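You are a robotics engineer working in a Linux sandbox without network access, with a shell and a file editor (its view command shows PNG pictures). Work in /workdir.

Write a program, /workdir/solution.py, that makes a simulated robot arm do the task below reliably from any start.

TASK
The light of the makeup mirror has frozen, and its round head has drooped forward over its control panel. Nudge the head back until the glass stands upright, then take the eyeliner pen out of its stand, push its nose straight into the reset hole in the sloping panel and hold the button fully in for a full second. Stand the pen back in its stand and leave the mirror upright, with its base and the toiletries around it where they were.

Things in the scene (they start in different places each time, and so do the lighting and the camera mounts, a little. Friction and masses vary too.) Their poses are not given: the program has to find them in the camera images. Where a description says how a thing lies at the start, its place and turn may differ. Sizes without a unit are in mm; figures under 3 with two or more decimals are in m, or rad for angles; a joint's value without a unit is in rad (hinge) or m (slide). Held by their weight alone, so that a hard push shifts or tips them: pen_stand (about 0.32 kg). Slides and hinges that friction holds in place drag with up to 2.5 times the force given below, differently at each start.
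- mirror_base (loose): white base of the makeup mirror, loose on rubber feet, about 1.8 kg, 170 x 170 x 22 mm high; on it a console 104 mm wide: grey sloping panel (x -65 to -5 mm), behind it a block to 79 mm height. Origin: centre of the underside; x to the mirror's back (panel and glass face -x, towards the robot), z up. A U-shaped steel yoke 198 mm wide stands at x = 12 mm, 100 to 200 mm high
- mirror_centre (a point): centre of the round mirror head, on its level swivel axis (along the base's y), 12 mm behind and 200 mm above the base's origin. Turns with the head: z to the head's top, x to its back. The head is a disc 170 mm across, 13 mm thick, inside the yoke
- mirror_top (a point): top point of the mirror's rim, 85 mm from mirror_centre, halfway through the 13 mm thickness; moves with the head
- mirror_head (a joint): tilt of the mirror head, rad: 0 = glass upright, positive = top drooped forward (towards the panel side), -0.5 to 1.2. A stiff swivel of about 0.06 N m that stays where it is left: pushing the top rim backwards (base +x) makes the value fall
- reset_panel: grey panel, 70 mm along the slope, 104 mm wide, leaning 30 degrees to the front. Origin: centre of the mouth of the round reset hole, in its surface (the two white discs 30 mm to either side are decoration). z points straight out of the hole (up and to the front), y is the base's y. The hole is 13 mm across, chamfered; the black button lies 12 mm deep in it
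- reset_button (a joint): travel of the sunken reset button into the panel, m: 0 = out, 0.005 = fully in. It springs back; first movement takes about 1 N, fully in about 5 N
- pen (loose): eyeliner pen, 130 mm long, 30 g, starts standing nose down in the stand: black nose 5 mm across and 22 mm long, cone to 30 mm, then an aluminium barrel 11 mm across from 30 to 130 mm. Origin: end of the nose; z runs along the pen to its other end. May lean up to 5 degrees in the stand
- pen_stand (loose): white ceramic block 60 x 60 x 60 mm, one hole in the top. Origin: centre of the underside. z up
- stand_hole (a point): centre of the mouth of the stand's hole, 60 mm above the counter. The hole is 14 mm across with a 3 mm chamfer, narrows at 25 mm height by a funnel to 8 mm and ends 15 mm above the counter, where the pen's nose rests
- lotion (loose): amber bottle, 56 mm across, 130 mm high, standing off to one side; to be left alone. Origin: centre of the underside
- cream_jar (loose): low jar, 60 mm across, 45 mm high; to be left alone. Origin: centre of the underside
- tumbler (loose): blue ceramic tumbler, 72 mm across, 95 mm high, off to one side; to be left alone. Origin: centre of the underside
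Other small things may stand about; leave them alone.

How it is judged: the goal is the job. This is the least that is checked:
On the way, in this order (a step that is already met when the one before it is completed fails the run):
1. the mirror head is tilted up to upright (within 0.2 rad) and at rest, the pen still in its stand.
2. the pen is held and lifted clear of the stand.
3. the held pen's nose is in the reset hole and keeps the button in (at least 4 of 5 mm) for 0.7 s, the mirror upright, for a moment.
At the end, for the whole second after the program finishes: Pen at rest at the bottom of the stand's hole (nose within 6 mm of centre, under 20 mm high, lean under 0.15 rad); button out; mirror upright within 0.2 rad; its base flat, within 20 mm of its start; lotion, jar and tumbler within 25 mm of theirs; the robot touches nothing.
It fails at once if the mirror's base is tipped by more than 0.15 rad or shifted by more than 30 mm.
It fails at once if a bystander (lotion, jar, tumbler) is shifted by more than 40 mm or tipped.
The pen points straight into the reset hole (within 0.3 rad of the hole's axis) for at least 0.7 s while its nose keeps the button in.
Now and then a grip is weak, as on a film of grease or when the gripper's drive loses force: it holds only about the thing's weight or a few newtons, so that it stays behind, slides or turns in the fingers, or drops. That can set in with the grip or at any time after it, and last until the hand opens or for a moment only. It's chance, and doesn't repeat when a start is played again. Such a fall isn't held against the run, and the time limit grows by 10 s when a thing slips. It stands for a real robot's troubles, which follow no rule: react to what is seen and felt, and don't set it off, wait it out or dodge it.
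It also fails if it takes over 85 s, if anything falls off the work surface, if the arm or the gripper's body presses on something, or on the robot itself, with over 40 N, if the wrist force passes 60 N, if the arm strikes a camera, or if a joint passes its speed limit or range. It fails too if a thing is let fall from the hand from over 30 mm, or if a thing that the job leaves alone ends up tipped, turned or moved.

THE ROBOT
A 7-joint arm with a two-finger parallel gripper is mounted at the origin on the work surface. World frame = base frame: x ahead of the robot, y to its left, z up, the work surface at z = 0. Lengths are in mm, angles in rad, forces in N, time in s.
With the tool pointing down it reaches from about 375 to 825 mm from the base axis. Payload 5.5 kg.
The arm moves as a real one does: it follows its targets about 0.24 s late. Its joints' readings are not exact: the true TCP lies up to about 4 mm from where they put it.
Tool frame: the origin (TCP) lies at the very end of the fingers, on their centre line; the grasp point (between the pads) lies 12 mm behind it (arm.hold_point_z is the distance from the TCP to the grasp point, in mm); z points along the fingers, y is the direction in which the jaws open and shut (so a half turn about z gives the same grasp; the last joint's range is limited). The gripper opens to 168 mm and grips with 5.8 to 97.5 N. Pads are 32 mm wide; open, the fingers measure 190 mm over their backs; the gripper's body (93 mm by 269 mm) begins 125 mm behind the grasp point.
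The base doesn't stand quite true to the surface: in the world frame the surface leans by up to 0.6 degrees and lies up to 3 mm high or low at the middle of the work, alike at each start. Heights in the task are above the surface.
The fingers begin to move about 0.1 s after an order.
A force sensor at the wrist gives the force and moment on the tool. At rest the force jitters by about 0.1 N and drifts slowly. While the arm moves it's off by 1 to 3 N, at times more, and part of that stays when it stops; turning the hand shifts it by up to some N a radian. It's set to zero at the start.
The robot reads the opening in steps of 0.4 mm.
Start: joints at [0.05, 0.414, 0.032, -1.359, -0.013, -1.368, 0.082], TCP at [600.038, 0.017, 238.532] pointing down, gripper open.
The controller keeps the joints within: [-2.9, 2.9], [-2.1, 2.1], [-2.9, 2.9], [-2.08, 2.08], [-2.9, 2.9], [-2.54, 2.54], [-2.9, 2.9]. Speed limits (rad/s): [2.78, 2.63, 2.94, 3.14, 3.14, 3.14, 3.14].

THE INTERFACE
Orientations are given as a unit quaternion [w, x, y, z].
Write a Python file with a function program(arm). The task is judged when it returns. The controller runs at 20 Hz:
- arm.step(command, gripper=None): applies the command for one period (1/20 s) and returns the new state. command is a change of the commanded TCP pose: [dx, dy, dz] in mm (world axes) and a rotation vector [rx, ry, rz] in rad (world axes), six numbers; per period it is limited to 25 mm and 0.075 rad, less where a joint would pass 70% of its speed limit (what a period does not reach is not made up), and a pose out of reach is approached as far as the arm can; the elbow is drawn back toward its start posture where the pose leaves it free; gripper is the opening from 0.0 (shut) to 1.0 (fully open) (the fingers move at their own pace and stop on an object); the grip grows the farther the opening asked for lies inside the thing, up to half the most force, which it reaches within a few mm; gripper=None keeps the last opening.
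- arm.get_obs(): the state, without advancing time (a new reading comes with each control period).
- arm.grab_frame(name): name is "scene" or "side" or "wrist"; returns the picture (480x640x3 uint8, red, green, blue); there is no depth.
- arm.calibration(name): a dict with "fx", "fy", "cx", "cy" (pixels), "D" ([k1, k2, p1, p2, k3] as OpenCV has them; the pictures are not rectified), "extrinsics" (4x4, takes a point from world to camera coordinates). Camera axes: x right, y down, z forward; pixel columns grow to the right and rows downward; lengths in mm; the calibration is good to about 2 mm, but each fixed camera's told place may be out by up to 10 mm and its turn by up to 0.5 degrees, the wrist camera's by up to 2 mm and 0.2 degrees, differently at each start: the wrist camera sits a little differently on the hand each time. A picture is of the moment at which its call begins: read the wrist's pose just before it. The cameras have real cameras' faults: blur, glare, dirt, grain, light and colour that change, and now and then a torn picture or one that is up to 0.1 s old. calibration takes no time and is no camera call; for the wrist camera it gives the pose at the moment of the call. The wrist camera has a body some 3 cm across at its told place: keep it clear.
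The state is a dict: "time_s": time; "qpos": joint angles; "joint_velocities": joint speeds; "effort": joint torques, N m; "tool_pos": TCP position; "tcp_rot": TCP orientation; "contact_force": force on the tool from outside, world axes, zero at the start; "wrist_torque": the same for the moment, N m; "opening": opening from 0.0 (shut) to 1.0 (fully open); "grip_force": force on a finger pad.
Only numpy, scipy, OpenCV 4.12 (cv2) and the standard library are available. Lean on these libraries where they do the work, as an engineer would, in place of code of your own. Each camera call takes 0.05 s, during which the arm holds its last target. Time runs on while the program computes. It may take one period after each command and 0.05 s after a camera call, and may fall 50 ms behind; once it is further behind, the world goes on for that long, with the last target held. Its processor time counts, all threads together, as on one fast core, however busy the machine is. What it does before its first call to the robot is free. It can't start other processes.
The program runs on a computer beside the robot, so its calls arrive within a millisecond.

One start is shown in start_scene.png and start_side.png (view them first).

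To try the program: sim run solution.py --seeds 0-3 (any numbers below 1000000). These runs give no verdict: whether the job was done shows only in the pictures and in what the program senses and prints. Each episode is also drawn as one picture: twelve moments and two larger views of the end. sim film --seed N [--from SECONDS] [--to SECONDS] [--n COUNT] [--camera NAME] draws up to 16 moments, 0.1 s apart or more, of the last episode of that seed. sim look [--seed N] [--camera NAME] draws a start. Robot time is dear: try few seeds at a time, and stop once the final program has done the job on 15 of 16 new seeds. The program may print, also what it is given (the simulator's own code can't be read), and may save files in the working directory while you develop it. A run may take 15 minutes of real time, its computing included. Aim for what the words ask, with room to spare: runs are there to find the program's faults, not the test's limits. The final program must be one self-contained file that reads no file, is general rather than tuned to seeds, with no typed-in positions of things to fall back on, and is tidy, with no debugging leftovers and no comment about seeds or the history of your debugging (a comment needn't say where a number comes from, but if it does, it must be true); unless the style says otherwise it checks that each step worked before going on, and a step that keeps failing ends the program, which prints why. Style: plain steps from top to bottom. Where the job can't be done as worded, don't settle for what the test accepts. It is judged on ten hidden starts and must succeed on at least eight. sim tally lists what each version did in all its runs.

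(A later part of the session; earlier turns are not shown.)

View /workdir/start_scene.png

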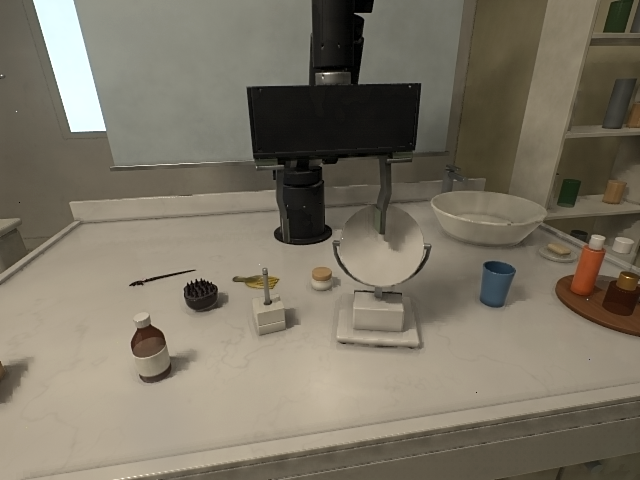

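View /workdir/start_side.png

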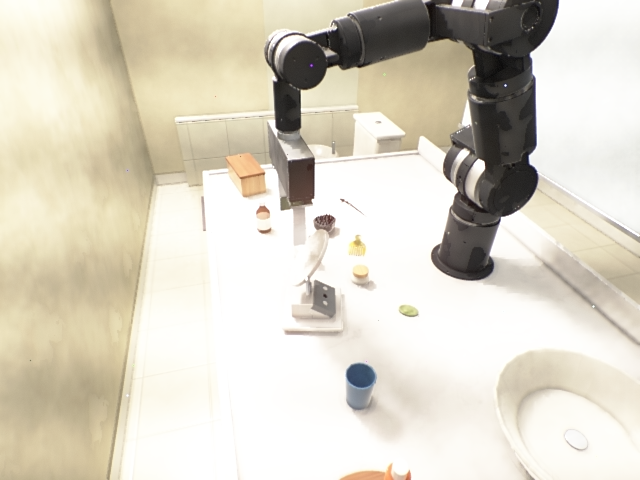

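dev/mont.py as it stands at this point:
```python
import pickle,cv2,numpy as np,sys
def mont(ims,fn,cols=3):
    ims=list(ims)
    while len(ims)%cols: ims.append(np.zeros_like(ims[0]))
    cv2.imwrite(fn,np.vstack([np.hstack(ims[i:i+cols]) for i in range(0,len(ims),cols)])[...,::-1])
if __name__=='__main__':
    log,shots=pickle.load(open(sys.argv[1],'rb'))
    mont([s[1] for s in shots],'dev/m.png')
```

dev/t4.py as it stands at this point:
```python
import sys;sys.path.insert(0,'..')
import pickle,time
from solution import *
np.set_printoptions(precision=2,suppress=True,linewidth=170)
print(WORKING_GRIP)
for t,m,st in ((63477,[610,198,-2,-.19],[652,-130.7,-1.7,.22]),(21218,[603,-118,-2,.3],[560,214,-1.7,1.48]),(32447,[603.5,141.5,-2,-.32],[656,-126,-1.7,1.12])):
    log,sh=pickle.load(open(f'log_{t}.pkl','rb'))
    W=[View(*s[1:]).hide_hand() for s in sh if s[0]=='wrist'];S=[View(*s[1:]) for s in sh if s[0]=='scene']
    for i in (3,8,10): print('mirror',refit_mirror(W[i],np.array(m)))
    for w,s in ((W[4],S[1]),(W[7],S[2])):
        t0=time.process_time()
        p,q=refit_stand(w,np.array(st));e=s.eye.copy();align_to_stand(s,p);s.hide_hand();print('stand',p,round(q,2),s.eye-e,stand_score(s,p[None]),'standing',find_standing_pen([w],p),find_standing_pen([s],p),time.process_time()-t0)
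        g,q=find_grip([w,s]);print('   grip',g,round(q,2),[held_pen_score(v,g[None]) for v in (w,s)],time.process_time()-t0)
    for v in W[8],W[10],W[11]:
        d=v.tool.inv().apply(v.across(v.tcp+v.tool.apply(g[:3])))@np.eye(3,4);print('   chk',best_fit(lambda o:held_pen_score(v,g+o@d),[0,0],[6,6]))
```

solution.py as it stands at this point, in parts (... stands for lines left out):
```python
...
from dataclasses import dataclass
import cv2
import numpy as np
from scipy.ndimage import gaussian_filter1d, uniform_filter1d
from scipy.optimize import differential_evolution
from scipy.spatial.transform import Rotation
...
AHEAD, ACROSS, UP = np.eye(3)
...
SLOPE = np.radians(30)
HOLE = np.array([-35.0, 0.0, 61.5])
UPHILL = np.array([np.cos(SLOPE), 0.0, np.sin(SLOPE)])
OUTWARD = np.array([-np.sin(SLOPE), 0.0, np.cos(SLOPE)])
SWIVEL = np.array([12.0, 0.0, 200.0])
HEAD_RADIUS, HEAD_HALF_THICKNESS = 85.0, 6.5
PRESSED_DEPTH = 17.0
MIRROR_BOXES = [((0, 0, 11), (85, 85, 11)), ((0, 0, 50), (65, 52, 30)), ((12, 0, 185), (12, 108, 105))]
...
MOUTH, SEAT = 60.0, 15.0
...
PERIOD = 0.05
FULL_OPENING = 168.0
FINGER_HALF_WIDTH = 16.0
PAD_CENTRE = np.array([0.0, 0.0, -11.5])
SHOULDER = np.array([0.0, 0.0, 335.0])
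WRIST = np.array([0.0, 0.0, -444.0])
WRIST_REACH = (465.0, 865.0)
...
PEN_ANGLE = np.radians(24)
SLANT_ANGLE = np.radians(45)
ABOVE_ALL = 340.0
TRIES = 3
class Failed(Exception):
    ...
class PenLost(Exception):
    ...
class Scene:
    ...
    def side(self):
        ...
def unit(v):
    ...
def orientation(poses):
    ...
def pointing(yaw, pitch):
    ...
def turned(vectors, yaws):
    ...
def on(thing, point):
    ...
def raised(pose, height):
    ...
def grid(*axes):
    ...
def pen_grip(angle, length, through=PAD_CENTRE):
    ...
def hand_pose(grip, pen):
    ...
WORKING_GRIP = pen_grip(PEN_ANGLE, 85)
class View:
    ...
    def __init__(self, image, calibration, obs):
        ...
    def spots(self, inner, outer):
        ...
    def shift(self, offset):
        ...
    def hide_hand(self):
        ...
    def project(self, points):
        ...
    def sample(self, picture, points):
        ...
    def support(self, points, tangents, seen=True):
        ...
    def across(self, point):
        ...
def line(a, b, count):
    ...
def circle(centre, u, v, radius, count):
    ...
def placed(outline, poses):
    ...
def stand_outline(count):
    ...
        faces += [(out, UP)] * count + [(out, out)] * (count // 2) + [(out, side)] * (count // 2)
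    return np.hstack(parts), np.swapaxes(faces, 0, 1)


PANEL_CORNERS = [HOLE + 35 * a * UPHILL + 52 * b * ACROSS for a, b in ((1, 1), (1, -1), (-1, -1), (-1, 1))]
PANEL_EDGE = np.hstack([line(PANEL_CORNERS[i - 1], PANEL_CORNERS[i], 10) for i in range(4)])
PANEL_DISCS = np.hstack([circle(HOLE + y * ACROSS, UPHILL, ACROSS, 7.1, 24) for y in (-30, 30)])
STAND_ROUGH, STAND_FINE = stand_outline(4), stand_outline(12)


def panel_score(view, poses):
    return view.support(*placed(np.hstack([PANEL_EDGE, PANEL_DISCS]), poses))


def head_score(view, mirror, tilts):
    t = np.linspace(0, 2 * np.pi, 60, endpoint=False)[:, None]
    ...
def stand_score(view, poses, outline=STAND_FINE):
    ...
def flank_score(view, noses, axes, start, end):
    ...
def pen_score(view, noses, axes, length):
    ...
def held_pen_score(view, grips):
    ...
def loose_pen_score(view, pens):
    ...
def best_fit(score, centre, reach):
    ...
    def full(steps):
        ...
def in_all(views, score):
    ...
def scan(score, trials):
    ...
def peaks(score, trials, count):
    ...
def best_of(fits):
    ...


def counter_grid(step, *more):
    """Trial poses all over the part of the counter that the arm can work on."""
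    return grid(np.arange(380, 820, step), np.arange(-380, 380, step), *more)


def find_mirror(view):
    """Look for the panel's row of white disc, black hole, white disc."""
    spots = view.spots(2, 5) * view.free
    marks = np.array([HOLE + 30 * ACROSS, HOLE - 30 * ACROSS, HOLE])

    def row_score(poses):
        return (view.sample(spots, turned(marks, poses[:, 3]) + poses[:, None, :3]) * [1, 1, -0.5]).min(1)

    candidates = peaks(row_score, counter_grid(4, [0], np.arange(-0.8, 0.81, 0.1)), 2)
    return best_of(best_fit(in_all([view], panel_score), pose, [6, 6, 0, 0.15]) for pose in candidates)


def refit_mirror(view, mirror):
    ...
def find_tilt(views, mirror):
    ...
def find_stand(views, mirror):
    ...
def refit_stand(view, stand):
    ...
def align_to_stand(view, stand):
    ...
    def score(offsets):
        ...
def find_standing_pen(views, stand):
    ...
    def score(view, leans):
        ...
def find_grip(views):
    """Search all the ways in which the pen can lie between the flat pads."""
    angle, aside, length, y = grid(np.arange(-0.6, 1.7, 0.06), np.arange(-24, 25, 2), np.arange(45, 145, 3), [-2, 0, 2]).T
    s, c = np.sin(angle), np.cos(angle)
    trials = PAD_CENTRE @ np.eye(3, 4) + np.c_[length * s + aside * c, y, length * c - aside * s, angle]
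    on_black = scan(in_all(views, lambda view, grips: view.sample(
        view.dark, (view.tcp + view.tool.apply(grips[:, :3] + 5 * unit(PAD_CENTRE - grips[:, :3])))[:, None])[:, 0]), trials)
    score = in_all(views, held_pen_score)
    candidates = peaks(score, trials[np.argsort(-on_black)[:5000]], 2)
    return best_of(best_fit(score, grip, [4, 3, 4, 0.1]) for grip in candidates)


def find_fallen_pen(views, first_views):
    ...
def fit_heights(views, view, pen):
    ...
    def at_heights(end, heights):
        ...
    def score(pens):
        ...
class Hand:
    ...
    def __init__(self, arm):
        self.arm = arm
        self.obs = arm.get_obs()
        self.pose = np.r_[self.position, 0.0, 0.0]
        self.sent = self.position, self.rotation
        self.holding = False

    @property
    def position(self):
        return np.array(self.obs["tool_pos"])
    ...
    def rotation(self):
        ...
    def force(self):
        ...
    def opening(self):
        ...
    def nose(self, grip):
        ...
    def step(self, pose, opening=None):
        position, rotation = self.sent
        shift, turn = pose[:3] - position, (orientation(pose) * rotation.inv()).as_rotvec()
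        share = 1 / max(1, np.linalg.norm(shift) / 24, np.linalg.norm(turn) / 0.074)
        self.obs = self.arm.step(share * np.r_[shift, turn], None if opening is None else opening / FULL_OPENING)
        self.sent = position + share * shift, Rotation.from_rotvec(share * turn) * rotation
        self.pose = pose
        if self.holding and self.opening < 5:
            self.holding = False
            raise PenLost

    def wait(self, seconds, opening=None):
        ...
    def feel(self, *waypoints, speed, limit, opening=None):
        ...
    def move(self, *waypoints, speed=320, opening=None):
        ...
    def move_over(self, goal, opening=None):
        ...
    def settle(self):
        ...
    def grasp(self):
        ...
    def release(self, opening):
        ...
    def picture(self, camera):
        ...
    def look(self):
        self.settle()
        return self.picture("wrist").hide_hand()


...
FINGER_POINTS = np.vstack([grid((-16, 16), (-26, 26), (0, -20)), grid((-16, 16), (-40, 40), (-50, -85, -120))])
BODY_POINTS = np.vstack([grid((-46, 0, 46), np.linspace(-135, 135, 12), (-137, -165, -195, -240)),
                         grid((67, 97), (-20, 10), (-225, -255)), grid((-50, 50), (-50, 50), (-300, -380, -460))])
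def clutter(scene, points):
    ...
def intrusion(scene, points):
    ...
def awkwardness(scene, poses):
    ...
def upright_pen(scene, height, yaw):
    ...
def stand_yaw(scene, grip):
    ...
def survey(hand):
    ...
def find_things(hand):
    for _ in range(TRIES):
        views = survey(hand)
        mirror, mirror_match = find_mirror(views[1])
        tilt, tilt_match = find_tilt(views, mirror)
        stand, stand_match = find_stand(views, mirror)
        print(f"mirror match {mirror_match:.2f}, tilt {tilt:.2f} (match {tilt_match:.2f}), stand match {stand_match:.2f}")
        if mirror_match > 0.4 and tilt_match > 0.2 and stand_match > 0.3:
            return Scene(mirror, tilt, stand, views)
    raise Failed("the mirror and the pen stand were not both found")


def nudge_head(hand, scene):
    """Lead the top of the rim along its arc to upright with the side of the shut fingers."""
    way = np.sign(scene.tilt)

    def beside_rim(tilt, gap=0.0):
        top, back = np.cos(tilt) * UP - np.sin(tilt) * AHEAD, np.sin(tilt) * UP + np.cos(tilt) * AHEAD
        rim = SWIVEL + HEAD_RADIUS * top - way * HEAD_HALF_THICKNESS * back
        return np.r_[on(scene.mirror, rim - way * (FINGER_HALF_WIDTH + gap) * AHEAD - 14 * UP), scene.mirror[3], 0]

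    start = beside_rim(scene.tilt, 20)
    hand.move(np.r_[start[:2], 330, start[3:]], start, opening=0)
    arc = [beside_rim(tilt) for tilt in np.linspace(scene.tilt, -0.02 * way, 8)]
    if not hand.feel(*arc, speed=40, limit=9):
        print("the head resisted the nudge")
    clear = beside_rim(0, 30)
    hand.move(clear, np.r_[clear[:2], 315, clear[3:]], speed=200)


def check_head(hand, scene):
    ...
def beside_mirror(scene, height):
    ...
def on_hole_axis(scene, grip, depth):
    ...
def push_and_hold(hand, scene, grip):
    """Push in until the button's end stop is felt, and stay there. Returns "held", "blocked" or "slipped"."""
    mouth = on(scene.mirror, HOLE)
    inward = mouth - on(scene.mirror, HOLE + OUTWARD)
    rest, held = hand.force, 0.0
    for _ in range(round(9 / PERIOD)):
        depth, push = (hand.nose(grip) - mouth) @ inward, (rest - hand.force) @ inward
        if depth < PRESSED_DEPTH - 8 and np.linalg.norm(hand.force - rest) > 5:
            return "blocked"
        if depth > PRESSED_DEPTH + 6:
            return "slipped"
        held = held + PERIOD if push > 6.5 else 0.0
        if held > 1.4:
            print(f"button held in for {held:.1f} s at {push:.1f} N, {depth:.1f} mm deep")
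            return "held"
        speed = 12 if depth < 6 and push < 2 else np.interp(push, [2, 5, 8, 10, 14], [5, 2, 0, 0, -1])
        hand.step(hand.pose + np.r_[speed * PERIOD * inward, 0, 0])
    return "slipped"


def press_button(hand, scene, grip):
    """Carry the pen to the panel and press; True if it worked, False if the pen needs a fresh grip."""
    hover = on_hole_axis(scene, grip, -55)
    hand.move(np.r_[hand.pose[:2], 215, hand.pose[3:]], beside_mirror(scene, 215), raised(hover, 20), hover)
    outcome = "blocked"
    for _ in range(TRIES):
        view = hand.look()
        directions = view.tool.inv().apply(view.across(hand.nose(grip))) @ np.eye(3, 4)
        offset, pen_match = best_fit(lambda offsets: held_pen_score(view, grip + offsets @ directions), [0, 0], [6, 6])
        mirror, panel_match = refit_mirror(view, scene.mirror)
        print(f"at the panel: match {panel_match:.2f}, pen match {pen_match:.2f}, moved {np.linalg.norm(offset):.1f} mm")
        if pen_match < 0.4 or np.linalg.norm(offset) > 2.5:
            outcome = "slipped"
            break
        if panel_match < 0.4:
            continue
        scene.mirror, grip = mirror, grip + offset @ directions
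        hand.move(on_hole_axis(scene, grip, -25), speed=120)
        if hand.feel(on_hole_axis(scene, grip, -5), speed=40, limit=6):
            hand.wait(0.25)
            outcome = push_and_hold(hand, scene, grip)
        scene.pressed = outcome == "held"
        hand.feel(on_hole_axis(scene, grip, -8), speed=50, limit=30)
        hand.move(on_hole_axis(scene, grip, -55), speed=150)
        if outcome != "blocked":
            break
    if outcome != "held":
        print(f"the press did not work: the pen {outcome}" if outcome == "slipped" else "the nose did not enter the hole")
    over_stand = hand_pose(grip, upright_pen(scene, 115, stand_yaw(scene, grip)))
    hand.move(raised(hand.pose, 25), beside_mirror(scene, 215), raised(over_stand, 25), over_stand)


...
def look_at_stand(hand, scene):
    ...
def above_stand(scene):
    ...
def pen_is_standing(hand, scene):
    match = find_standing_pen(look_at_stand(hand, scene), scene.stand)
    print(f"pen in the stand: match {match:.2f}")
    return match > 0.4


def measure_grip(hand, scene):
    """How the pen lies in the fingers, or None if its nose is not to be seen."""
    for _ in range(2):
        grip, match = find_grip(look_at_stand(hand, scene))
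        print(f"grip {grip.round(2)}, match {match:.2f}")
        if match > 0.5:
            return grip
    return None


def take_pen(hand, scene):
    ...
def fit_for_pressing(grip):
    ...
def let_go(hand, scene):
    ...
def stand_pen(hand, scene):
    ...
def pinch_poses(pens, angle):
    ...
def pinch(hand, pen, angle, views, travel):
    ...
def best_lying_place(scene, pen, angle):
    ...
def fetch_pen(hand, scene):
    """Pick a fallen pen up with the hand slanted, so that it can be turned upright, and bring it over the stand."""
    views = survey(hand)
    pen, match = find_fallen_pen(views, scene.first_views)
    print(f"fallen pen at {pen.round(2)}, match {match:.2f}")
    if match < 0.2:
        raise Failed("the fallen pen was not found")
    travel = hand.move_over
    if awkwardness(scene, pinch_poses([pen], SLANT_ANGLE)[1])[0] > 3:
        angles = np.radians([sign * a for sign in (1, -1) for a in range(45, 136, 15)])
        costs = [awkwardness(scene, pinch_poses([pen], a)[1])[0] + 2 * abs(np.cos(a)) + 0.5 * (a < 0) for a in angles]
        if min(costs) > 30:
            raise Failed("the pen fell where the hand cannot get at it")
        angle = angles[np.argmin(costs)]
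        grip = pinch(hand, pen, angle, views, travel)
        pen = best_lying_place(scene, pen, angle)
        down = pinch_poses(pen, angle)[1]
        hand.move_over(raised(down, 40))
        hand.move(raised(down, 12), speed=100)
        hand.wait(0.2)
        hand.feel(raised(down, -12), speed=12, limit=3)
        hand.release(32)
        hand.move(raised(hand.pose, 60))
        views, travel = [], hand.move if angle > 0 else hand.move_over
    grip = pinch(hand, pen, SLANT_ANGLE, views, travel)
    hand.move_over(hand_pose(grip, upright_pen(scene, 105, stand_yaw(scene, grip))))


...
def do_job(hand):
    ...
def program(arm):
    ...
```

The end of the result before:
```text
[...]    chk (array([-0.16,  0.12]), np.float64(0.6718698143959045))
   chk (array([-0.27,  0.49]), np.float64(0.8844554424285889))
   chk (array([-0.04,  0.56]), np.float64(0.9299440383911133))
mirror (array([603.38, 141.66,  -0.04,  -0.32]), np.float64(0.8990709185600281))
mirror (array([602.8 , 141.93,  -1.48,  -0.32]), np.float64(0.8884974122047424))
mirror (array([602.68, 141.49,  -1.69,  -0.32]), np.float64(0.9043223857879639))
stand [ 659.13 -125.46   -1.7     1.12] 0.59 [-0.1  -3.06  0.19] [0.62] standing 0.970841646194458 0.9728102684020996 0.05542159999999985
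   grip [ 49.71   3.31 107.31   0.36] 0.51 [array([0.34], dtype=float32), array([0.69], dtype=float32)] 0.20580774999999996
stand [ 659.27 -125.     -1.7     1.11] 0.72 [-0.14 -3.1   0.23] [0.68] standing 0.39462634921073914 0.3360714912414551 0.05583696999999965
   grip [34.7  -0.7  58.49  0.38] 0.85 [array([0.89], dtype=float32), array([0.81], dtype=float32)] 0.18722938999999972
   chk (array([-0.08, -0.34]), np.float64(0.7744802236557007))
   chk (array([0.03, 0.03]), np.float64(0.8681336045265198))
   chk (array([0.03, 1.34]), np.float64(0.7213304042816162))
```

```bash
cd /workdir; python3 - <<'E'
s=open('solution.py').read()
s=s.replace('''def find_mirror(view):''','''def find_camera_slip(view):
    """How far to the side the wrist camera sees the fingers' plane of symmetry."""
    strength = np.linalg.norm(view.edges, axis=2)
    half = grid([14], np.arange(3, 24, 0.3), np.arange(-40, 0, 1.5))
    offsets = np.arange(-5, 5, 0.1)
    left, right = (view.sample(strength, view.tcp + (half * [1, side, 1] + offsets[:, None, None] * ACROSS)
                               @ view.tool.as_matrix().T) for side in (-1, 1))
    return offsets[np.argmax((left * right).sum(1))]


def find_mirror(view):''')
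s=s.replace('''        self.holding = False

    @property
    def position''','''        self.holding = False
        self.camera_slip = 0.0

    @property
    def position''')
s=s.replace('''        return self.picture("wrist").hide_hand()
''','''        view = self.picture("wrist")
        view.shift(view.tool.apply(self.camera_slip * ACROSS))
        return view.hide_hand()
''')
s=s.replace('''        views = survey(hand)
        mirror, mirror_match''','''        views = survey(hand)
        hand.camera_slip = find_camera_slip(hand.picture("wrist"))
        mirror, mirror_match''')
s=s.replace("return match > 0.4\n","return match > 0.55\n").replace("if match > 0.5:\n            return grip","if match > 0.62:\n            return grip").replace("pen_match < 0.4","pen_match < 0.5")
s=s.replace("np.arange(45, 145, 3), [-2, 0, 2])","np.arange(45, 145, 3), [-1, 1])")
open('solution.py','w').write(s)
E
cd dev; python3 - <<'E'
import sys;sys.path.insert(0,'..')
import pickle,glob
from solution import *
for t in (63477,21218,32447):
    log,sh=pickle.load(open(f'log_{t}.pkl','rb'))
    print([find_camera_slip(View(*sh[i][1:])).round(1) for i in (1,2,3)])
for f in glob.glob('ov_*'):
    log,sh=pickle.load(open(f,'rb'))
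    print([float(find_camera_slip(View(*sh[i][1:])).round(1)) for i in (0,3)],end=' ')
E
cat > run.sh <<'E'
#!/bin/bash
# usage: run.sh seeds [extra wrapper]
cd /workdir; cat solution.py $2 dev/wrap.py > dev/cur.py; sim run dev/cur.py --seeds $1 | grep -v drawn
E
chmod +x run.sh; python3 - <<'E'
s=open('/workdir/dev/wrap.py').read()
s=s.replace("    w = W()\n","    w = W()\n    import builtins\n    globals()['print'] = lambda *a: builtins.print(f\"[{arm.get_obs()['time_s']:.1f}]\", *a)\n")
open('/workdir/dev/wrap.py','w').write(s)
E
./run.sh 2-5
```

```text
[np.float64(-0.9), np.float64(-0.8), np.float64(-0.8)]
[np.float64(4.6), np.float64(-2.6), np.float64(-2.6)]
[np.float64(-0.9), np.float64(-0.9), np.float64(-0.9)]
[-1.8, -1.8] [-0.7, -0.6] [-0.5, -0.6] [-0.9, -0.7] [-0.2, -0.3] [-1.7, 4.9] [-2.6, 4.7] [-2.6, -2.6] [-1.3, -1.8] [-0.6, -0.6] [-1.2, 2.8] [-1.2, -1.1] seed 2: ran (38.3 s, 0.7 s of it while the program computed)
  peaks (forces smoothed over 0.04 s; joint_speed as a share of its limit): {'wrist_N': 11.64, 'joint_speed': 0.51}
  printed:
    [3.1] mirror match 0.90, tilt 0.69 (match 0.40), stand match 0.74
    [5.4] the head resisted the nudge
    [7.3] head tilt 0.50 (match 0.45, panel 0.88)
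    [12.3] head tilt 0.03 (match 0.44, panel 0.85)
    [14.7] pen in the stand: match 0.97
    [18.2] grip [34.21  0.08 65.78  0.39], match 0.93
    [20.5] at the panel: match 0.87, pen match 0.90, moved 0.0 mm
    [27.3] button held in for 1.4 s at 10.2 N, 18.5 mm deep
    [31.6] grip [34.35  0.17 64.66  0.39], match 0.92
    [35.4] nose lowered to 17 mm
    [37.0] pen in the stand: match 1.00
    [37.0] done: mirror upright, button pressed, pen back in its stand
    [37.0] LOG 40531
seed 3: ran (72.61 s, 1.86 s of it while the program computed)
  peaks (forces smoothed over 0.04 s; joint_speed as a share of its limit): {'wrist_N': 5.39, 'joint_speed': 0.51}
  printed:
    [3.1] mirror match 0.91, tilt 0.63 (match 0.27), stand match 0.53
    [8.6] head tilt 0.02 (match 0.33, panel 0.88)
    [11.0] pen in the stand: match 0.97
    [14.5] grip [32.76 -1.73 63.36  0.43], match 0.55
    [15.0] grip [31.8  -1.77 63.25  0.44], match 0.55
    [20.4] pen in the stand: match 0.99
    [23.9] grip [32.74 -1.64 63.72  0.44], match 0.54
    [24.4] grip [32.7  -1.72 63.71  0.43], match 0.54
    [29.7] pen in the stand: match 0.95
    [33.2] grip [33.1  -1.7  63.98  0.43], match 0.53
    [33.7] grip [33.29 -1.69 63.84  0.44], match 0.55
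    [39.1] pen in the stand: match 0.97
    [42.6] grip [31.61 -1.69 64.4   0.41], match 0.55
    [43.1] grip [32.03 -1.66 64.72  0.42], match 0.54
    [48.4] pen in the stand: match 0.98
    [52.0] grip [34.31 -4.   65.43  0.45], match 0.59
    [52.5] grip [34.66 -4.   65.65  0.44], match 0.59
    [57.8] pen in the stand: match 1.00
    [61.3] grip [36.52 -4.   67.55  0.49], match 0.69
    [63.7] at the panel: match 0.91, pen match 0.74, moved 3.5 mm
    [63.7] the press did not work: the pen slipped
    [66.2] grip [36.68 -4.   67.06  0.5 ], match 0.69
    [70.0] nose lowered to 18 mm
    [71.3] stopped: the button could not be pressed
    [71.3] LOG 63481
seed 4: ran (51.78 s, 0.93 s of it while the program computed)
  peaks (forces smoothed over 0.04 s; joint_speed as a share of its limit): {'wrist_N': 10.42, 'joint_speed': 0.51}
  printed:
    [3.1] mirror match 0.93, tilt 0.58 (match 0.41), stand match 0.62
    [5.6] the head resisted the nudge
    [7.4] head tilt 0.45 (match 0.31, panel 0.87)
    [12.3] head tilt 0.01 (match 0.36, panel 0.92)
    [14.7] pen in the stand: match 0.68
    [18.2] grip [34.11 -0.32 64.71  0.4 ], match 0.81
    [20.6] at the panel: match 0.87, pen match 0.71, moved 2.9 mm
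    [20.6] the press did not work: the pen slipped
    [23.1] grip [35.31 -0.29 70.16  0.4 ], match 0.75
    [26.9] nose lowered to 18 mm
    [28.5] pen in the stand: match 0.66
    [32.0] grip [35.25 -0.09 67.03  0.46], match 0.82
    [34.5] at the panel: match 0.92, pen match 0.75, moved 0.5 mm
    [40.8] button held in for 1.4 s at 10.3 N, 16.3 mm deep
    [45.0] grip [34.87 -0.06 67.7   0.48], match 0.72
    [48.8] nose lowered to 18 mm
    [50.5] pen in the stand: match 0.66
    [50.5] done: mirror upright, button pressed, pen back in its stand
    [50.5] LOG 81715
seed 5: ran (38.68 s, 0.68 s of it while the program computed)
  peaks (forces smoothed over 0.04 s; joint_speed as a share of its limit): {'wrist_N': 23.5, 'joint_speed': 0.51}
  printed:
    [3.1] mirror match 0.90, tilt 0.67 (match 0.34), stand match 0.63
    [5.5] the head resisted the nudge
    [7.3] head tilt 0.51 (match 0.40, panel 0.91)
    [12.3] head tilt 0.00 (match 0.42, panel 0.88)
    [14.8] pen in the stand: match 0.96
    [18.3] grip [35.05 -0.07 66.93  0.41], match 0.91
    [20.8] at the panel: match 0.88, pen match 0.87, moved 0.4 mm
    [27.5] button held in for 1.4 s at 21.7 N, 19.9 mm deep
    [31.9] grip [35.6  -0.11 66.86  0.43], match 0.92
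    [35.7] nose lowered to 18 mm
    [37.4] pen in the stand: match 0.92
    [37.4] done: mirror upright, button pressed, pen back in its stand
    [37.4] LOG 4223
4 run
```

```bash
cd /workdir/dev; cat > fl.py <<'E'
import pickle,numpy as np,sys
np.set_printoptions(precision=2,suppress=True,linewidth=170)
log,sh=pickle.load(open(f'/workdir/dev/log_{sys.argv[1]}.pkl','rb'))
for o in [o for o in log if float(sys.argv[2])<o['time_s']<float(sys.argv[3])][::int(sys.argv[4])]: print(round(o['time_s'],2),o['tool_pos'],o['contact_force'],o['cmd'][:3],round(o['opening']*168,1),round(o['grip_force'],1))
E
python3 fl.py 40531 4.3 5.8 1; echo; python3 fl.py 40531 8.6 11 2;echo; python3 fl.py 4223 24 28 2; cat > wm.py <<'E'
import pickle,cv2,numpy as np,sys
from mont import mont
log,sh=pickle.load(open(f'log_{sys.argv[1]}.pkl','rb'))
ims=[]
for n,im,k,o in sh:
    if float(sys.argv[2])<o['time_s']<float(sys.argv[3]) and n in sys.argv[4]:
        if len(sys.argv)>5: im=cv2.resize(im[110:350,170:490],(640,480),interpolation=cv2.INTER_CUBIC)
        im=(im*(230/np.percentile(im,98))).clip(0,255).astype(np.uint8)
        cv2.putText(im,f"{o['time_s']:.1f}",(5,25),0,.8,(255,0,0),2);ims.append(im)
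mont(ims,'m.png')
E
python3 wm.py 81715 14 46 wrist z
```

View /workdir/dev/m.png

```text
4.33 [527.54 162.74 277.93] [ 2.07  0.83 -1.  ] [ 0.    0.   -1.79] 0.4 0.0
4.38 [527.41 164.28 269.98] [-0.36  0.47 -1.09] [0. 0. 0.] 0.4 0.0
4.42 [526.96 164.65 263.62] [-0.8   0.07 -1.68] [0. 0. 0.] 0.4 0.0
4.47 [526.75 164.67 259.11] [-0.57  0.24 -0.85] [0. 0. 0.] 0.4 0.0
4.53 [526.93 164.83 256.17] [-0.9  -0.22 -0.23] [ 0.27 -0.09  0.  ] 0.4 0.0
4.58 [527.37 165.23 254.28] [ 0.12  0.2  -0.04] [ 0.54 -0.18  0.  ] 0.4 0.0
4.62 [527.8  165.64 253.01] [-0.02 -0.45  0.01] [ 0.81 -0.27  0.  ] 0.4 0.0
4.67 [528.17 165.95 252.01] [ 0.13 -0.22  0.5 ] [ 1.08 -0.36  0.  ] 0.4 0.0
4.72 [528.26 165.92 250.96] [ 0.55 -0.15  0.35] [ 1.35 -0.45  0.  ] 0.4 0.0
4.78 [528.12 165.6  249.73] [ 0.83 -0.09 -0.25] [ 1.63 -0.54  0.  ] 0.4 0.0
4.83 [527.95 165.03 248.46] [-0.32  0.16 -0.71] [ 1.9  -0.63  0.  ] 0.4 0.0
4.88 [528.59 164.58 247.69] [-0.11 -0.53 -0.33] [ 1.9  -0.63  0.  ] 0.4 0.0
4.92 [530.23 164.37 247.47] [-0.76 -0.52 -0.44] [ 1.9  -0.63  0.  ] 0.4 0.0
4.97 [532.48 164.18 247.59] [-0.51 -0.4  -0.7 ] [ 1.9  -0.63  0.  ] 0.4 0.0
5.03 [534.9  163.98 247.75] [-0.02 -0.19 -0.5 ] [ 1.83 -0.61  0.19] 0.4 0.0
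5.08 [537.32 163.81 247.82] [ 0.18 -0.27 -0.33] [ 1.76 -0.59  0.37] 0.4 0.0
5.12 [539.7  163.63 247.86] [ 0.59 -0.61 -0.56] [ 1.7  -0.57  0.56] 0.4 0.0
5.17 [541.38 163.25 247.92] [ 0.13 -0.42 -0.23] [ 1.63 -0.55  0.75] 0.4 0.0
5.22 [542.68 162.71 248.1 ] [-0.17 -0.4  -0.31] [ 1.58 -0.53  0.92] 0.4 0.0
5.28 [543.94 162.27 248.41] [-1.83  0.34 -0.18] [ 1.53 -0.51  1.09] 0.4 1.0
5.33 [544.9  161.94 248.85] [-4.21  1.16  1.95] [ 1.48 -0.49  1.25] 0.4 2.2
5.38 [545.9  161.66 249.54] [-7.5   1.98  4.8 ] [ 1.49 -0.5   1.23] 0.4 3.5
5.42 [547.04 161.36 250.46] [-8.94  1.66  6.83] [-7.76  4.06 -4.24] 0.4 4.2
5.47 [548.4  161.03 251.31] [-8.73  0.3   8.16] [ 0.98 -0.39  0.96] 0.4 4.5
5.53 [549.14 160.63 251.48] [-8.25  3.07  8.91] [ 1.96 -0.79  1.92] 0.4 4.6
5.58 [548.93 160.47 251.45] [-7.85  4.76  7.69] [ 2.94 -1.18  2.88] 0.4 4.3
5.62 [548.79 160.52 251.55] [-7.32  4.95  6.29] [ 3.13 -1.26  4.22] 0.4 4.1
5.67 [549.05 160.36 252.5 ] [-3.76  2.97  1.57] [ 3.13 -1.26  5.65] 0.4 2.1
5.72 [550.33 160.04 254.33] [-1.13 -0.31 -1.18] [ 3.13 -1.26  7.08] 0.4 0.6
5.78 [551.92 160.   257.09] [-1.47 -0.6  -1.22] [ 3.13 -1.26  8.51] 0.4 0.6

8.62 [537.17 164.07 256.7 ] [-0.09 -0.46 -0.1 ] [ 1.9  -0.63  0.  ] 0.4 0.0
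8.72 [538.9  162.74 255.18] [ 0.21 -0.45 -1.26] [ 1.9  -0.63  0.  ] 0.4 0.0
8.82 [543.63 161.89 255.42] [-0.1  -0.53  0.08] [ 1.86 -0.62  0.15] 0.4 0.0
8.93 [548.68 160.84 255.75] [ 0.56  0.08 -0.44] [ 1.78 -0.6   0.44] 0.4 0.0
9.03 [551.74 158.9  256.04] [-0.51 -0.71 -0.25] [ 1.72 -0.58  0.7 ] 0.4 0.0
9.12 [554.8  157.55 256.73] [ 0.21 -0.9  -0.24] [ 1.67 -0.56  0.94] 0.4 0.0
9.22 [557.71 157.15 257.84] [-1.24 -0.86 -1.28] [ 1.71 -0.57  0.87] 0.4 0.7
9.32 [560.55 156.29 259.32] [-3.15 -0.75  1.82] [ 1.75 -0.58  0.78] 0.4 1.5
9.43 [564.26 155.1  261.2 ] [-3.18  0.04  3.03] [ 1.78 -0.59  0.69] 0.4 1.5
9.53 [568.06 153.93 262.92] [-3.11 -0.47  2.09] [ 1.81 -0.6   0.6 ] 0.4 1.4
9.62 [571.7  152.75 264.32] [-2.81  0.52  2.88] [ 1.83 -0.61  0.51] 0.4 1.3
9.72 [575.32 151.5  265.53] [-1.69  0.55  2.02] [ 1.85 -0.62  0.43] 0.4 1.2
9.82 [578.97 150.23 266.6 ] [-1.67  0.83  1.36] [ 1.87 -0.62  0.33] 0.4 1.0
9.93 [582.64 148.94 267.51] [-2.09  0.7   1.19] [ 1.65 -0.55  0.23] 0.4 1.0
10.03 [586.27 147.63 268.22] [-1.63  1.95  1.74] [ 1.12 -0.37  0.13] 0.4 0.9
10.12 [589.58 146.44 268.7 ] [-0.88  0.88  0.88] [ 0.58 -0.19  0.06] 0.4 0.8
10.22 [592.13 145.48 268.98] [-0.96  0.97  0.91] [ 0.04 -0.01  0.  ] 0.4 0.8
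10.32 [593.7  144.93 269.15] [-0.52  1.18  0.01] [0. 0. 0.] 0.4 0.7
10.43 [594.39 144.67 269.3 ] [-0.99  1.01 -0.82] [-1.35  0.45 -0.01] 0.4 0.7
10.53 [594.52 144.58 269.37] [-1.19  0.56 -1.06] [-4.06  1.36 -0.02] 0.4 0.6
10.62 [593.61 144.31 269.03] [ 1.58 -0.3  -0.17] [-4.3   1.43  2.6 ] 0.4 0.0
10.72 [587.25 144.76 268.67] [ 0.42 -0.3  -1.26] [-4.3   1.43  5.46] 0.4 0.0
10.82 [580.49 148.46 273.04] [-0.97 -0.8  -1.27] [-1.59  0.53  6.57] 0.4 0.0
10.93 [574.19 151.9  282.83] [ 0.2  -0.1   1.08] [0.   0.   5.39] 0.4 0.0

24.02 [ 466.39 -183.93  113.54] [ 0.01 -0.56 -0.32] [ 0.12 -0.02 -0.22] 10.0 48.7
24.12 [ 466.78 -184.02  112.76] [ 0.02 -0.89 -0.49] [ 0.12 -0.02 -0.22] 10.0 48.7
24.22 [ 467.12 -184.07  112.22] [-0.2  -0.48 -0.25] [ 0.12 -0.02 -0.22] 10.0 48.7
24.32 [ 467.44 -184.13  111.78] [-0.02 -0.41 -0.35] [ 0.12 -0.02 -0.22] 10.0 48.7
24.42 [ 467.72 -184.13  111.34] [ 0.11 -0.4  -0.47] [ 0.12 -0.02 -0.22] 10.0 48.7
24.52 [ 467.98 -184.18  110.88] [-0.19 -0.47 -0.64] [ 0.12 -0.02 -0.22] 10.0 48.7
24.62 [ 468.22 -184.23  110.43] [-0.03 -0.41 -0.79] [ 0.12 -0.02 -0.22] 10.0 48.7
24.72 [ 468.48 -184.28  110.  ] [ 0.08 -0.2  -0.53] [ 0.12 -0.02 -0.22] 10.0 48.7
24.82 [ 468.7  -184.3   109.54] [ 0.39 -0.45 -0.55] [ 0.12 -0.02 -0.22] 10.0 48.7
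24.92 [ 468.96 -184.33  109.11] [ 0.22 -0.24 -0.72] [ 0.12 -0.02 -0.22] 10.0 48.7
25.02 [ 469.16 -184.39  108.68] [-0.1  -0.15  0.46] [ 0.12 -0.02 -0.22] 10.0 48.7
25.12 [ 469.42 -184.42  108.27] [ 0.03 -0.06  0.97] [ 0.12 -0.02 -0.22] 10.0 48.7
25.22 [ 469.64 -184.45  107.82] [-0.08 -0.3   1.02] [ 0.12 -0.02 -0.22] 10.0 48.7
25.32 [ 469.89 -184.51  107.4 ] [-0.67 -0.02  1.21] [ 0.12 -0.02 -0.22] 10.0 48.7
25.42 [ 470.13 -184.53  106.96] [-0.99  0.24  1.82] [ 0.12 -0.02 -0.22] 10.0 48.7
25.52 [ 470.38 -184.56  106.53] [-1.05  0.38  1.97] [ 0.12 -0.02 -0.2 ] 10.0 48.7
25.62 [ 470.61 -184.61  106.09] [-1.36  0.39  2.62] [ 0.1  -0.02 -0.18] 10.0 48.7
25.72 [ 470.85 -184.64  105.68] [-1.08  0.52  3.05] [ 0.09 -0.01 -0.16] 10.0 48.7
25.82 [ 471.06 -184.66  105.3 ] [-1.74  0.47  3.15] [ 0.08 -0.01 -0.14] 10.0 48.7
25.92 [ 471.25 -184.7   104.97] [-1.84  0.57  3.43] [ 0.07 -0.01 -0.13] 10.0 48.7
26.02 [ 471.43 -184.74  104.68] [-1.69  0.67  3.6 ] [ 0.07 -0.01 -0.12] 10.0 48.7
26.12 [ 471.56 -184.75  104.38] [-1.82  0.63  4.01] [ 0.06 -0.01 -0.1 ] 10.0 48.7
26.22 [ 471.62 -184.78  104.17] [-3.09  1.18  7.24] [ 0.02 -0.   -0.03] 10.0 48.7
26.32 [ 471.67 -184.81  104.03] [-4.03  1.39  9.05] [0. 0. 0.] 10.0 48.8
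26.42 [ 471.66 -184.83  103.87] [-4.44  1.72 10.98] [-0.01  0.    0.01] 10.0 48.8
26.52 [ 471.62 -184.88  103.73] [-5.1   2.04 12.55] [-0.02  0.    0.03] 10.0 48.8
26.62 [ 471.51 -184.87  103.56] [-5.41  2.11 13.76] [-0.02  0.    0.04] 10.0 48.8
26.72 [ 471.41 -184.85  103.38] [-5.94  2.27 14.96] [-0.02  0.    0.04] 10.0 48.8
26.82 [ 471.3  -184.87  103.23] [-6.62  2.51 16.21] [-0.02  0.    0.04] 10.0 48.8
26.92 [ 471.2  -184.87  103.07] [-6.86  3.08 17.18] [-0.02  0.    0.04] 10.0 48.8
27.02 [ 471.08 -184.88  102.92] [-7.07  3.19 18.11] [-0.02  0.    0.04] 10.0 48.8
27.12 [ 470.95 -184.89  102.76] [-7.41  3.17 19.3 ] [-0.02  0.    0.04] 10.0 48.8
27.22 [ 470.87 -184.89  102.61] [-7.78  3.45 20.33] [-0.02  0.    0.04] 10.0 48.8
27.32 [ 470.73 -184.91  102.45] [-8.41  3.63 21.29] [-0.02  0.    0.04] 10.0 48.8
27.42 [ 470.67 -184.92  102.37] [-8.3   3.47 21.48] [-0.02  0.    0.04] 10.0 48.8
27.52 [ 470.68 -184.92  102.47] [-7.71  3.3  20.09] [-0.02  0.    0.04] 10.0 48.8
27.62 [ 470.68 -184.87  102.55] [-7.33  2.96 18.92] [-0.35  0.06  0.62] 10.0 48.8
27.72 [ 470.69 -184.89  102.77] [-6.19  2.92 15.59] [-0.71  0.11  1.24] 10.0 48.8
27.82 [ 470.74 -184.89  103.47] [-2.85  2.38  6.01] [-1.06  0.17  1.86] 10.0 48.8
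27.92 [ 470.62 -185.16  105.12] [-1.32  1.35  1.83] [-1.23  0.19  2.17] 10.0 48.8
```

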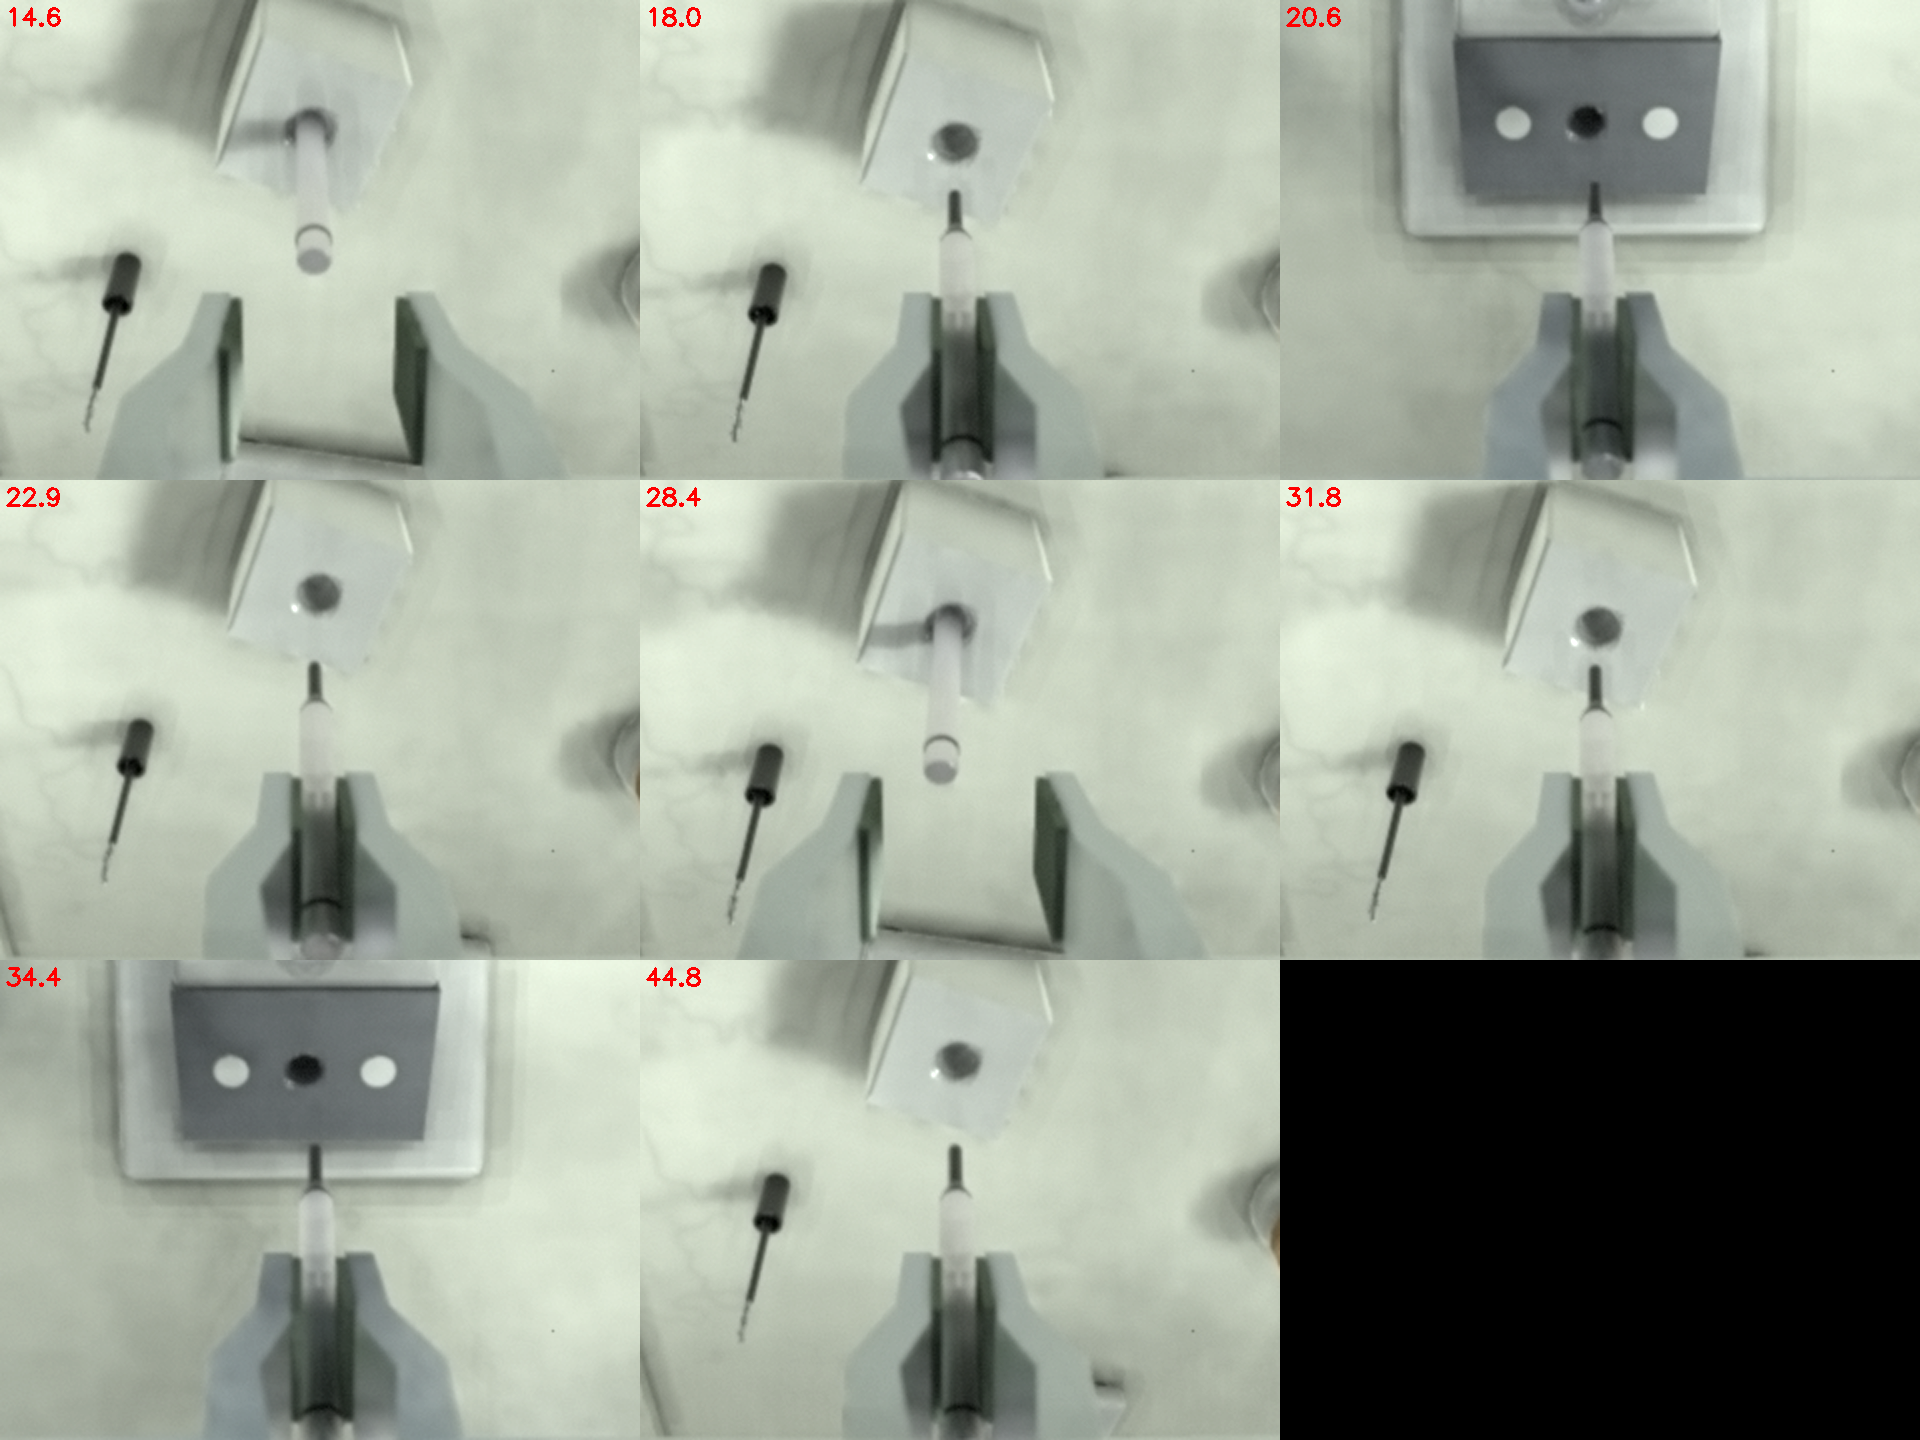

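```bash
cd /workdir; python3 - <<'E'
s=open('solution.py').read()
a=s.index('def find_camera_slip');b=s.index('def find_mirror')
s=s[:a]+'''def find_camera_offset(view):
    """How far to the side of the told place the wrist camera sees the shut fingers."""
    points, tangents = FINGER_BACKS @ view.tool.as_matrix().T
    offsets = np.arange(-3.5, 3.5, 0.1)
    shifts = view.tool.apply(offsets[:, None] * ACROSS)[:, None]
    return offsets[np.argmax(view.support(view.tcp + points + shifts, tangents))]


'''+s[b:]
s=s.replace("camera_slip","camera_offset")
s=s.replace('''STAND_ROUGH, STAND_FINE = stand_outline(4), stand_outline(12)
''','''STAND_ROUGH, STAND_FINE = stand_outline(4), stand_outline(12)
FINGER_BACKS = np.hstack([line(np.array([16, y, -2]), np.array([16, y, -44]), 30) for y in (-10.7, 10.7)])
''')
s=s.replace('''    """Lead the top of the rim along its arc to upright with the side of the shut fingers."""''','''    """Lead the top of the rim along its arc to upright with the side of the shut fingers.

    The fingers rise faster than the rim, so that friction helps it round instead of jamming it.
    """''')
s=s.replace('''        return np.r_[on(scene.mirror, rim - way * (FINGER_HALF_WIDTH + gap) * AHEAD - 14 * UP), scene.mirror[3], 0]
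''','''        below = 12 + (22 + 1.6 * gap) * abs(np.sin(tilt))
        return np.r_[on(scene.mirror, rim - way * (FINGER_HALF_WIDTH + gap) * AHEAD - below * UP), scene.mirror[3], 0]
''')
s=s.replace('''start, opening=0)
    arc =''','''start, opening=0)
    hand.wait(0.3)
    arc =''')
s=s.replace("np.interp(push, [2, 5, 8, 10, 14], [5, 2, 0, 0, -1])","np.interp(push, [2, 5, 8, 9.5, 17], [5, 2, 0, 0, -4])")
open('solution.py','w').write(s)
E
cd dev; python3 - <<'E'
import sys;sys.path.insert(0,'..')
import pickle,glob
from solution import *
np.set_printoptions(precision=2,suppress=True,linewidth=200)
def f(s):
    view=View(*s[1:]);points, tangents = FINGER_BACKS @ view.tool.as_matrix().T
    offsets = np.arange(-3.5, 3.5, 0.1);shifts = view.tool.apply(offsets[:, None] * ACROSS)[:, None]
    r=[view.support(view.tcp + points[k] + shifts, tangents[k]) for k in (slice(0,30),slice(30,60))]
    return np.array([find_camera_offset(view),offsets[r[0].argmax()],offsets[r[1].argmax()],r[0].max(),r[1].max()])
for fn in sorted(glob.glob('log_*')+glob.glob('ov_*')):
    log,sh=pickle.load(open(fn,'rb'))
    print(fn,*[f(s) for s in sh if s[0]=='wrist' and s[3]['opening']<.01][:3])
E
```

```text
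log_21218.pkl [-2.8  -2.8  -2.8   0.91  0.9 ] [-2.8  -2.8  -2.7   0.91  0.91] [-2.8  -2.8  -2.7   0.91  0.91]
log_32447.pkl [-1.1  -1.1  -1.1   0.88  0.89] [-1.1  -1.1  -1.1   0.9   0.88] [-1.1  -1.   -1.2   0.87  0.87]
log_40531.pkl [-1.1  -1.1  -1.1   0.89  0.89] [-1.1  -1.1  -1.1   0.88  0.89] [-1.1  -1.   -1.1   0.88  0.86]
log_4223.pkl [-0.8  -1.1  -0.4   1.06  1.04] [-0.8  -1.1  -0.4   1.06  1.05] [-0.8  -1.2  -0.4   1.02  1.01]
log_63477.pkl [-1.1  -1.1  -1.1   0.9   0.89] [-1.1  -1.1  -1.    0.9   0.89] [-1.1  -1.1  -1.1   0.89  0.89]
log_63481.pkl [-1.4  -1.6  -1.2   0.96  0.98] [-1.4  -1.6  -1.2   0.96  0.98] [-1.2  -1.   -1.5   0.45  0.46]
log_81715.pkl [-1.4  -1.7  -1.1   0.99  1.05] [-1.4  -1.7  -1.1   0.99  1.04] [-1.5  -1.5  -1.5   0.22  0.23]
ov_101707006.pkl [-1.4  -1.7  -1.1   0.96  1.04] [-1.4  -1.6  -1.2   1.03  1.04]
ov_103734520.pkl [-1.1  -1.1  -1.1   0.9   0.88] [-1.   -1.   -1.    0.89  0.85]
ov_107259421.pkl [-0.7  -0.7  -0.7   0.9   0.87] [-0.7  -0.6  -0.9   0.86  0.85]
ov_107524166.pkl [-2.8  -2.9  -2.8   0.95  0.94] [-2.8  -2.8  -2.8   0.92  0.93]
ov_111622844.pkl [-0.9  -1.1  -0.6   0.91  0.91] [-0.9  -1.1  -0.6   0.92  0.92]
ov_68094566.pkl [-0.8  -1.2  -0.4   1.08  1.06] [-0.8  -1.1  -0.4   1.06  1.05]
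ov_71250612.pkl [-2.8  -2.9  -2.7   0.92  0.91] [-2.8  -2.8  -2.8   0.9   0.92]
ov_73476641.pkl [-1.8  -2.   -1.    0.93  0.62] [-1.9  -2.1  -1.8   0.89  0.74]
ov_76841506.pkl [-1.5  -1.7  -1.2   0.99  1.  ] [-1.4  -1.6  -1.3   0.95  0.97]
ov_84204696.pkl [-1.9  -2.1  -1.6   0.96  0.96] [-1.9  -2.1  -1.6   0.95  0.96]
ov_93595906.pkl [-2.   -2.1  -1.8   0.95  0.93] [-2.   -2.   -1.9   0.92  0.91]
ov_98281926.pkl [-0.6  -0.7  -0.3   1.02  0.97] [-0.6 -0.7 -0.3  1.   1. ]
```

```bash
cd /workdir; sed -i 's/np.arange(-3.5, 3.5, 0.1)/np.arange(-5, 5, 0.1)/' solution.py; dev/run.sh 3,5,6,7,8,9
```

```text
seed 3: ran (35.37 s, 0.67 s of it while the program computed)
  peaks (forces smoothed over 0.04 s; joint_speed as a share of its limit): {'wrist_N': 17.54, 'joint_speed': 0.51}
  printed:
    [3.1] mirror match 0.91, tilt 0.63 (match 0.27), stand match 0.53
    [9.3] head tilt 0.01 (match 0.35, panel 0.88)
    [11.7] pen in the stand: match 0.98
    [15.2] grip [36.35 -0.04 66.52  0.41], match 0.95
    [17.6] at the panel: match 0.90, pen match 0.72, moved 0.2 mm
    [24.4] button held in for 1.4 s at 7.0 N, 18.4 mm deep
    [28.6] grip [36.73 -0.03 67.51  0.42], match 0.95
    [32.4] nose lowered to 18 mm
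    [34.1] pen in the stand: match 0.97
    [34.1] done: mirror upright, button pressed, pen back in its stand
    [34.1] LOG 63481
seed 5: ran (37.04 s, 0.64 s of it while the program computed)
  peaks (forces smoothed over 0.04 s; joint_speed as a share of its limit): {'wrist_N': 19.2, 'joint_speed': 0.51}
  printed:
    [3.1] mirror match 0.90, tilt 0.67 (match 0.34), stand match 0.63
    [9.5] head tilt 0.02 (match 0.42, panel 0.87)
    [12.0] pen in the stand: match 0.95
    [15.5] grip [35.44  0.02 66.25  0.41], match 0.93
    [18.0] at the panel: match 0.89, pen match 0.87, moved 0.2 mm
    [25.9] button held in for 1.4 s at 7.6 N, 16.1 mm deep
    [30.3] grip [35.23  0.08 68.89  0.43], match 0.94
    [34.1] nose lowered to 18 mm
    [35.7] pen in the stand: match 0.93
    [35.7] done: mirror upright, button pressed, pen back in its stand
    [35.7] LOG 4223
seed 6: ran (17.81 s, 1.31 s of it while the program computed)
  peaks (forces smoothed over 0.04 s; joint_speed as a share of its limit): {'wrist_N': 3.34, 'joint_speed': 0.52}
  printed:
    [3.1] mirror match 0.88, tilt 0.48 (match 0.32), stand match 0.45
    [9.0] head tilt 0.05 (match 0.36, panel 0.81)
    [11.6] pen in the stand: match 0.46
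    [16.5] fallen pen at [ 654.77 -254.92    4.68   -2.09    1.54], match 0.33
    [16.5] stopped: the pen fell where the hand cannot get at it
    [16.5] LOG 62036
seed 7: ran (35.93 s, 0.62 s of it while the program computed)
  peaks (forces smoothed over 0.04 s; joint_speed as a share of its limit): {'wrist_N': 19.11, 'joint_speed': 0.51}
  printed:
    [3.1] mirror match 0.95, tilt 0.56 (match 0.33), stand match 0.57
    [9.1] head tilt 0.02 (match 0.35, panel 0.89)
    [11.7] pen in the stand: match 0.84
    [15.2] grip [35.38  0.14 66.81  0.42], match 0.88
    [17.7] at the panel: match 0.99, pen match 0.72, moved 0.7 mm
    [24.7] button held in for 1.4 s at 8.6 N, 19.6 mm deep
    [29.2] grip [36.13  0.19 67.43  0.41], match 0.95
    [33.0] nose lowered to 18 mm
    [34.6] pen in the stand: match 0.86
    [34.6] done: mirror upright, button pressed, pen back in its stand
    [34.6] LOG 26153
seed 8: ran (34.58 s, 0.62 s of it while the program computed)
  peaks (forces smoothed over 0.04 s; joint_speed as a share of its limit): {'wrist_N': 11.94, 'joint_speed': 0.51}
  printed:
    [3.1] mirror match 0.88, tilt 0.49 (match 0.35), stand match 0.55
    [9.0] head tilt -0.02 (match 0.32, panel 0.88)
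    [11.5] pen in the stand: match 0.91
    [15.0] grip [33.51  0.38 65.19  0.41], match 0.83
    [17.5] at the panel: match 0.95, pen match 0.84, moved 0.4 mm
    [23.4] button held in for 1.4 s at 9.5 N, 14.6 mm deep
    [27.8] grip [33.47  0.34 65.97  0.41], match 0.83
    [31.6] nose lowered to 17 mm
    [33.3] pen in the stand: match 0.92
    [33.3] done: mirror upright, button pressed, pen back in its stand
    [33.3] LOG 52836
seed 9: ran (81.03 s, 1.07 s of it while the program computed)
  peaks (forces smoothed over 0.04 s; joint_speed as a share of its limit): {'wrist_N': 18.06, 'joint_speed': 0.51}
  printed:
    [3.1] mirror match 0.85, tilt 0.68 (match 0.33), stand match 0.71
    [9.7] head tilt 0.02 (match 0.42, panel 0.86)
    [12.2] pen in the stand: match 0.94
    [15.7] grip [35.13  0.13 67.27  0.42], match 0.93
    [18.1] at the panel: match 0.89, pen match 0.89, moved 0.2 mm
    [26.3] the press did not work: the pen slipped
    [28.9] grip [33.6   0.13 60.6   0.46], match 0.87
    [32.7] nose lowered to 17 mm
    [34.4] pen in the stand: match 0.97
    [37.9] grip [35.44  0.22 67.72  0.43], match 0.94
    [40.4] at the panel: match 0.90, pen match 0.88, moved 0.1 mm
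    [48.5] the press did not work: the pen slipped
    [51.1] grip [31.89  0.12 62.21  0.47], match 0.87
    [54.9] nose lowered to 17 mm
    [56.6] pen in the stand: match 0.96
    [60.1] grip [35.12 -0.01 68.06  0.42], match 0.92
    [62.6] at the panel: match 0.91, pen match 0.88, moved 0.3 mm
    [69.9] button held in for 1.4 s at 10.3 N, 21.8 mm deep
    [74.3] grip [36.1   0.1  66.45  0.44], match 0.93
    [78.1] nose lowered to 17 mm
    [79.7] pen in the stand: match 0.94
    [79.7] done: mirror upright, button pressed, pen back in its stand
    [79.7] LOG 9487
6 run
```

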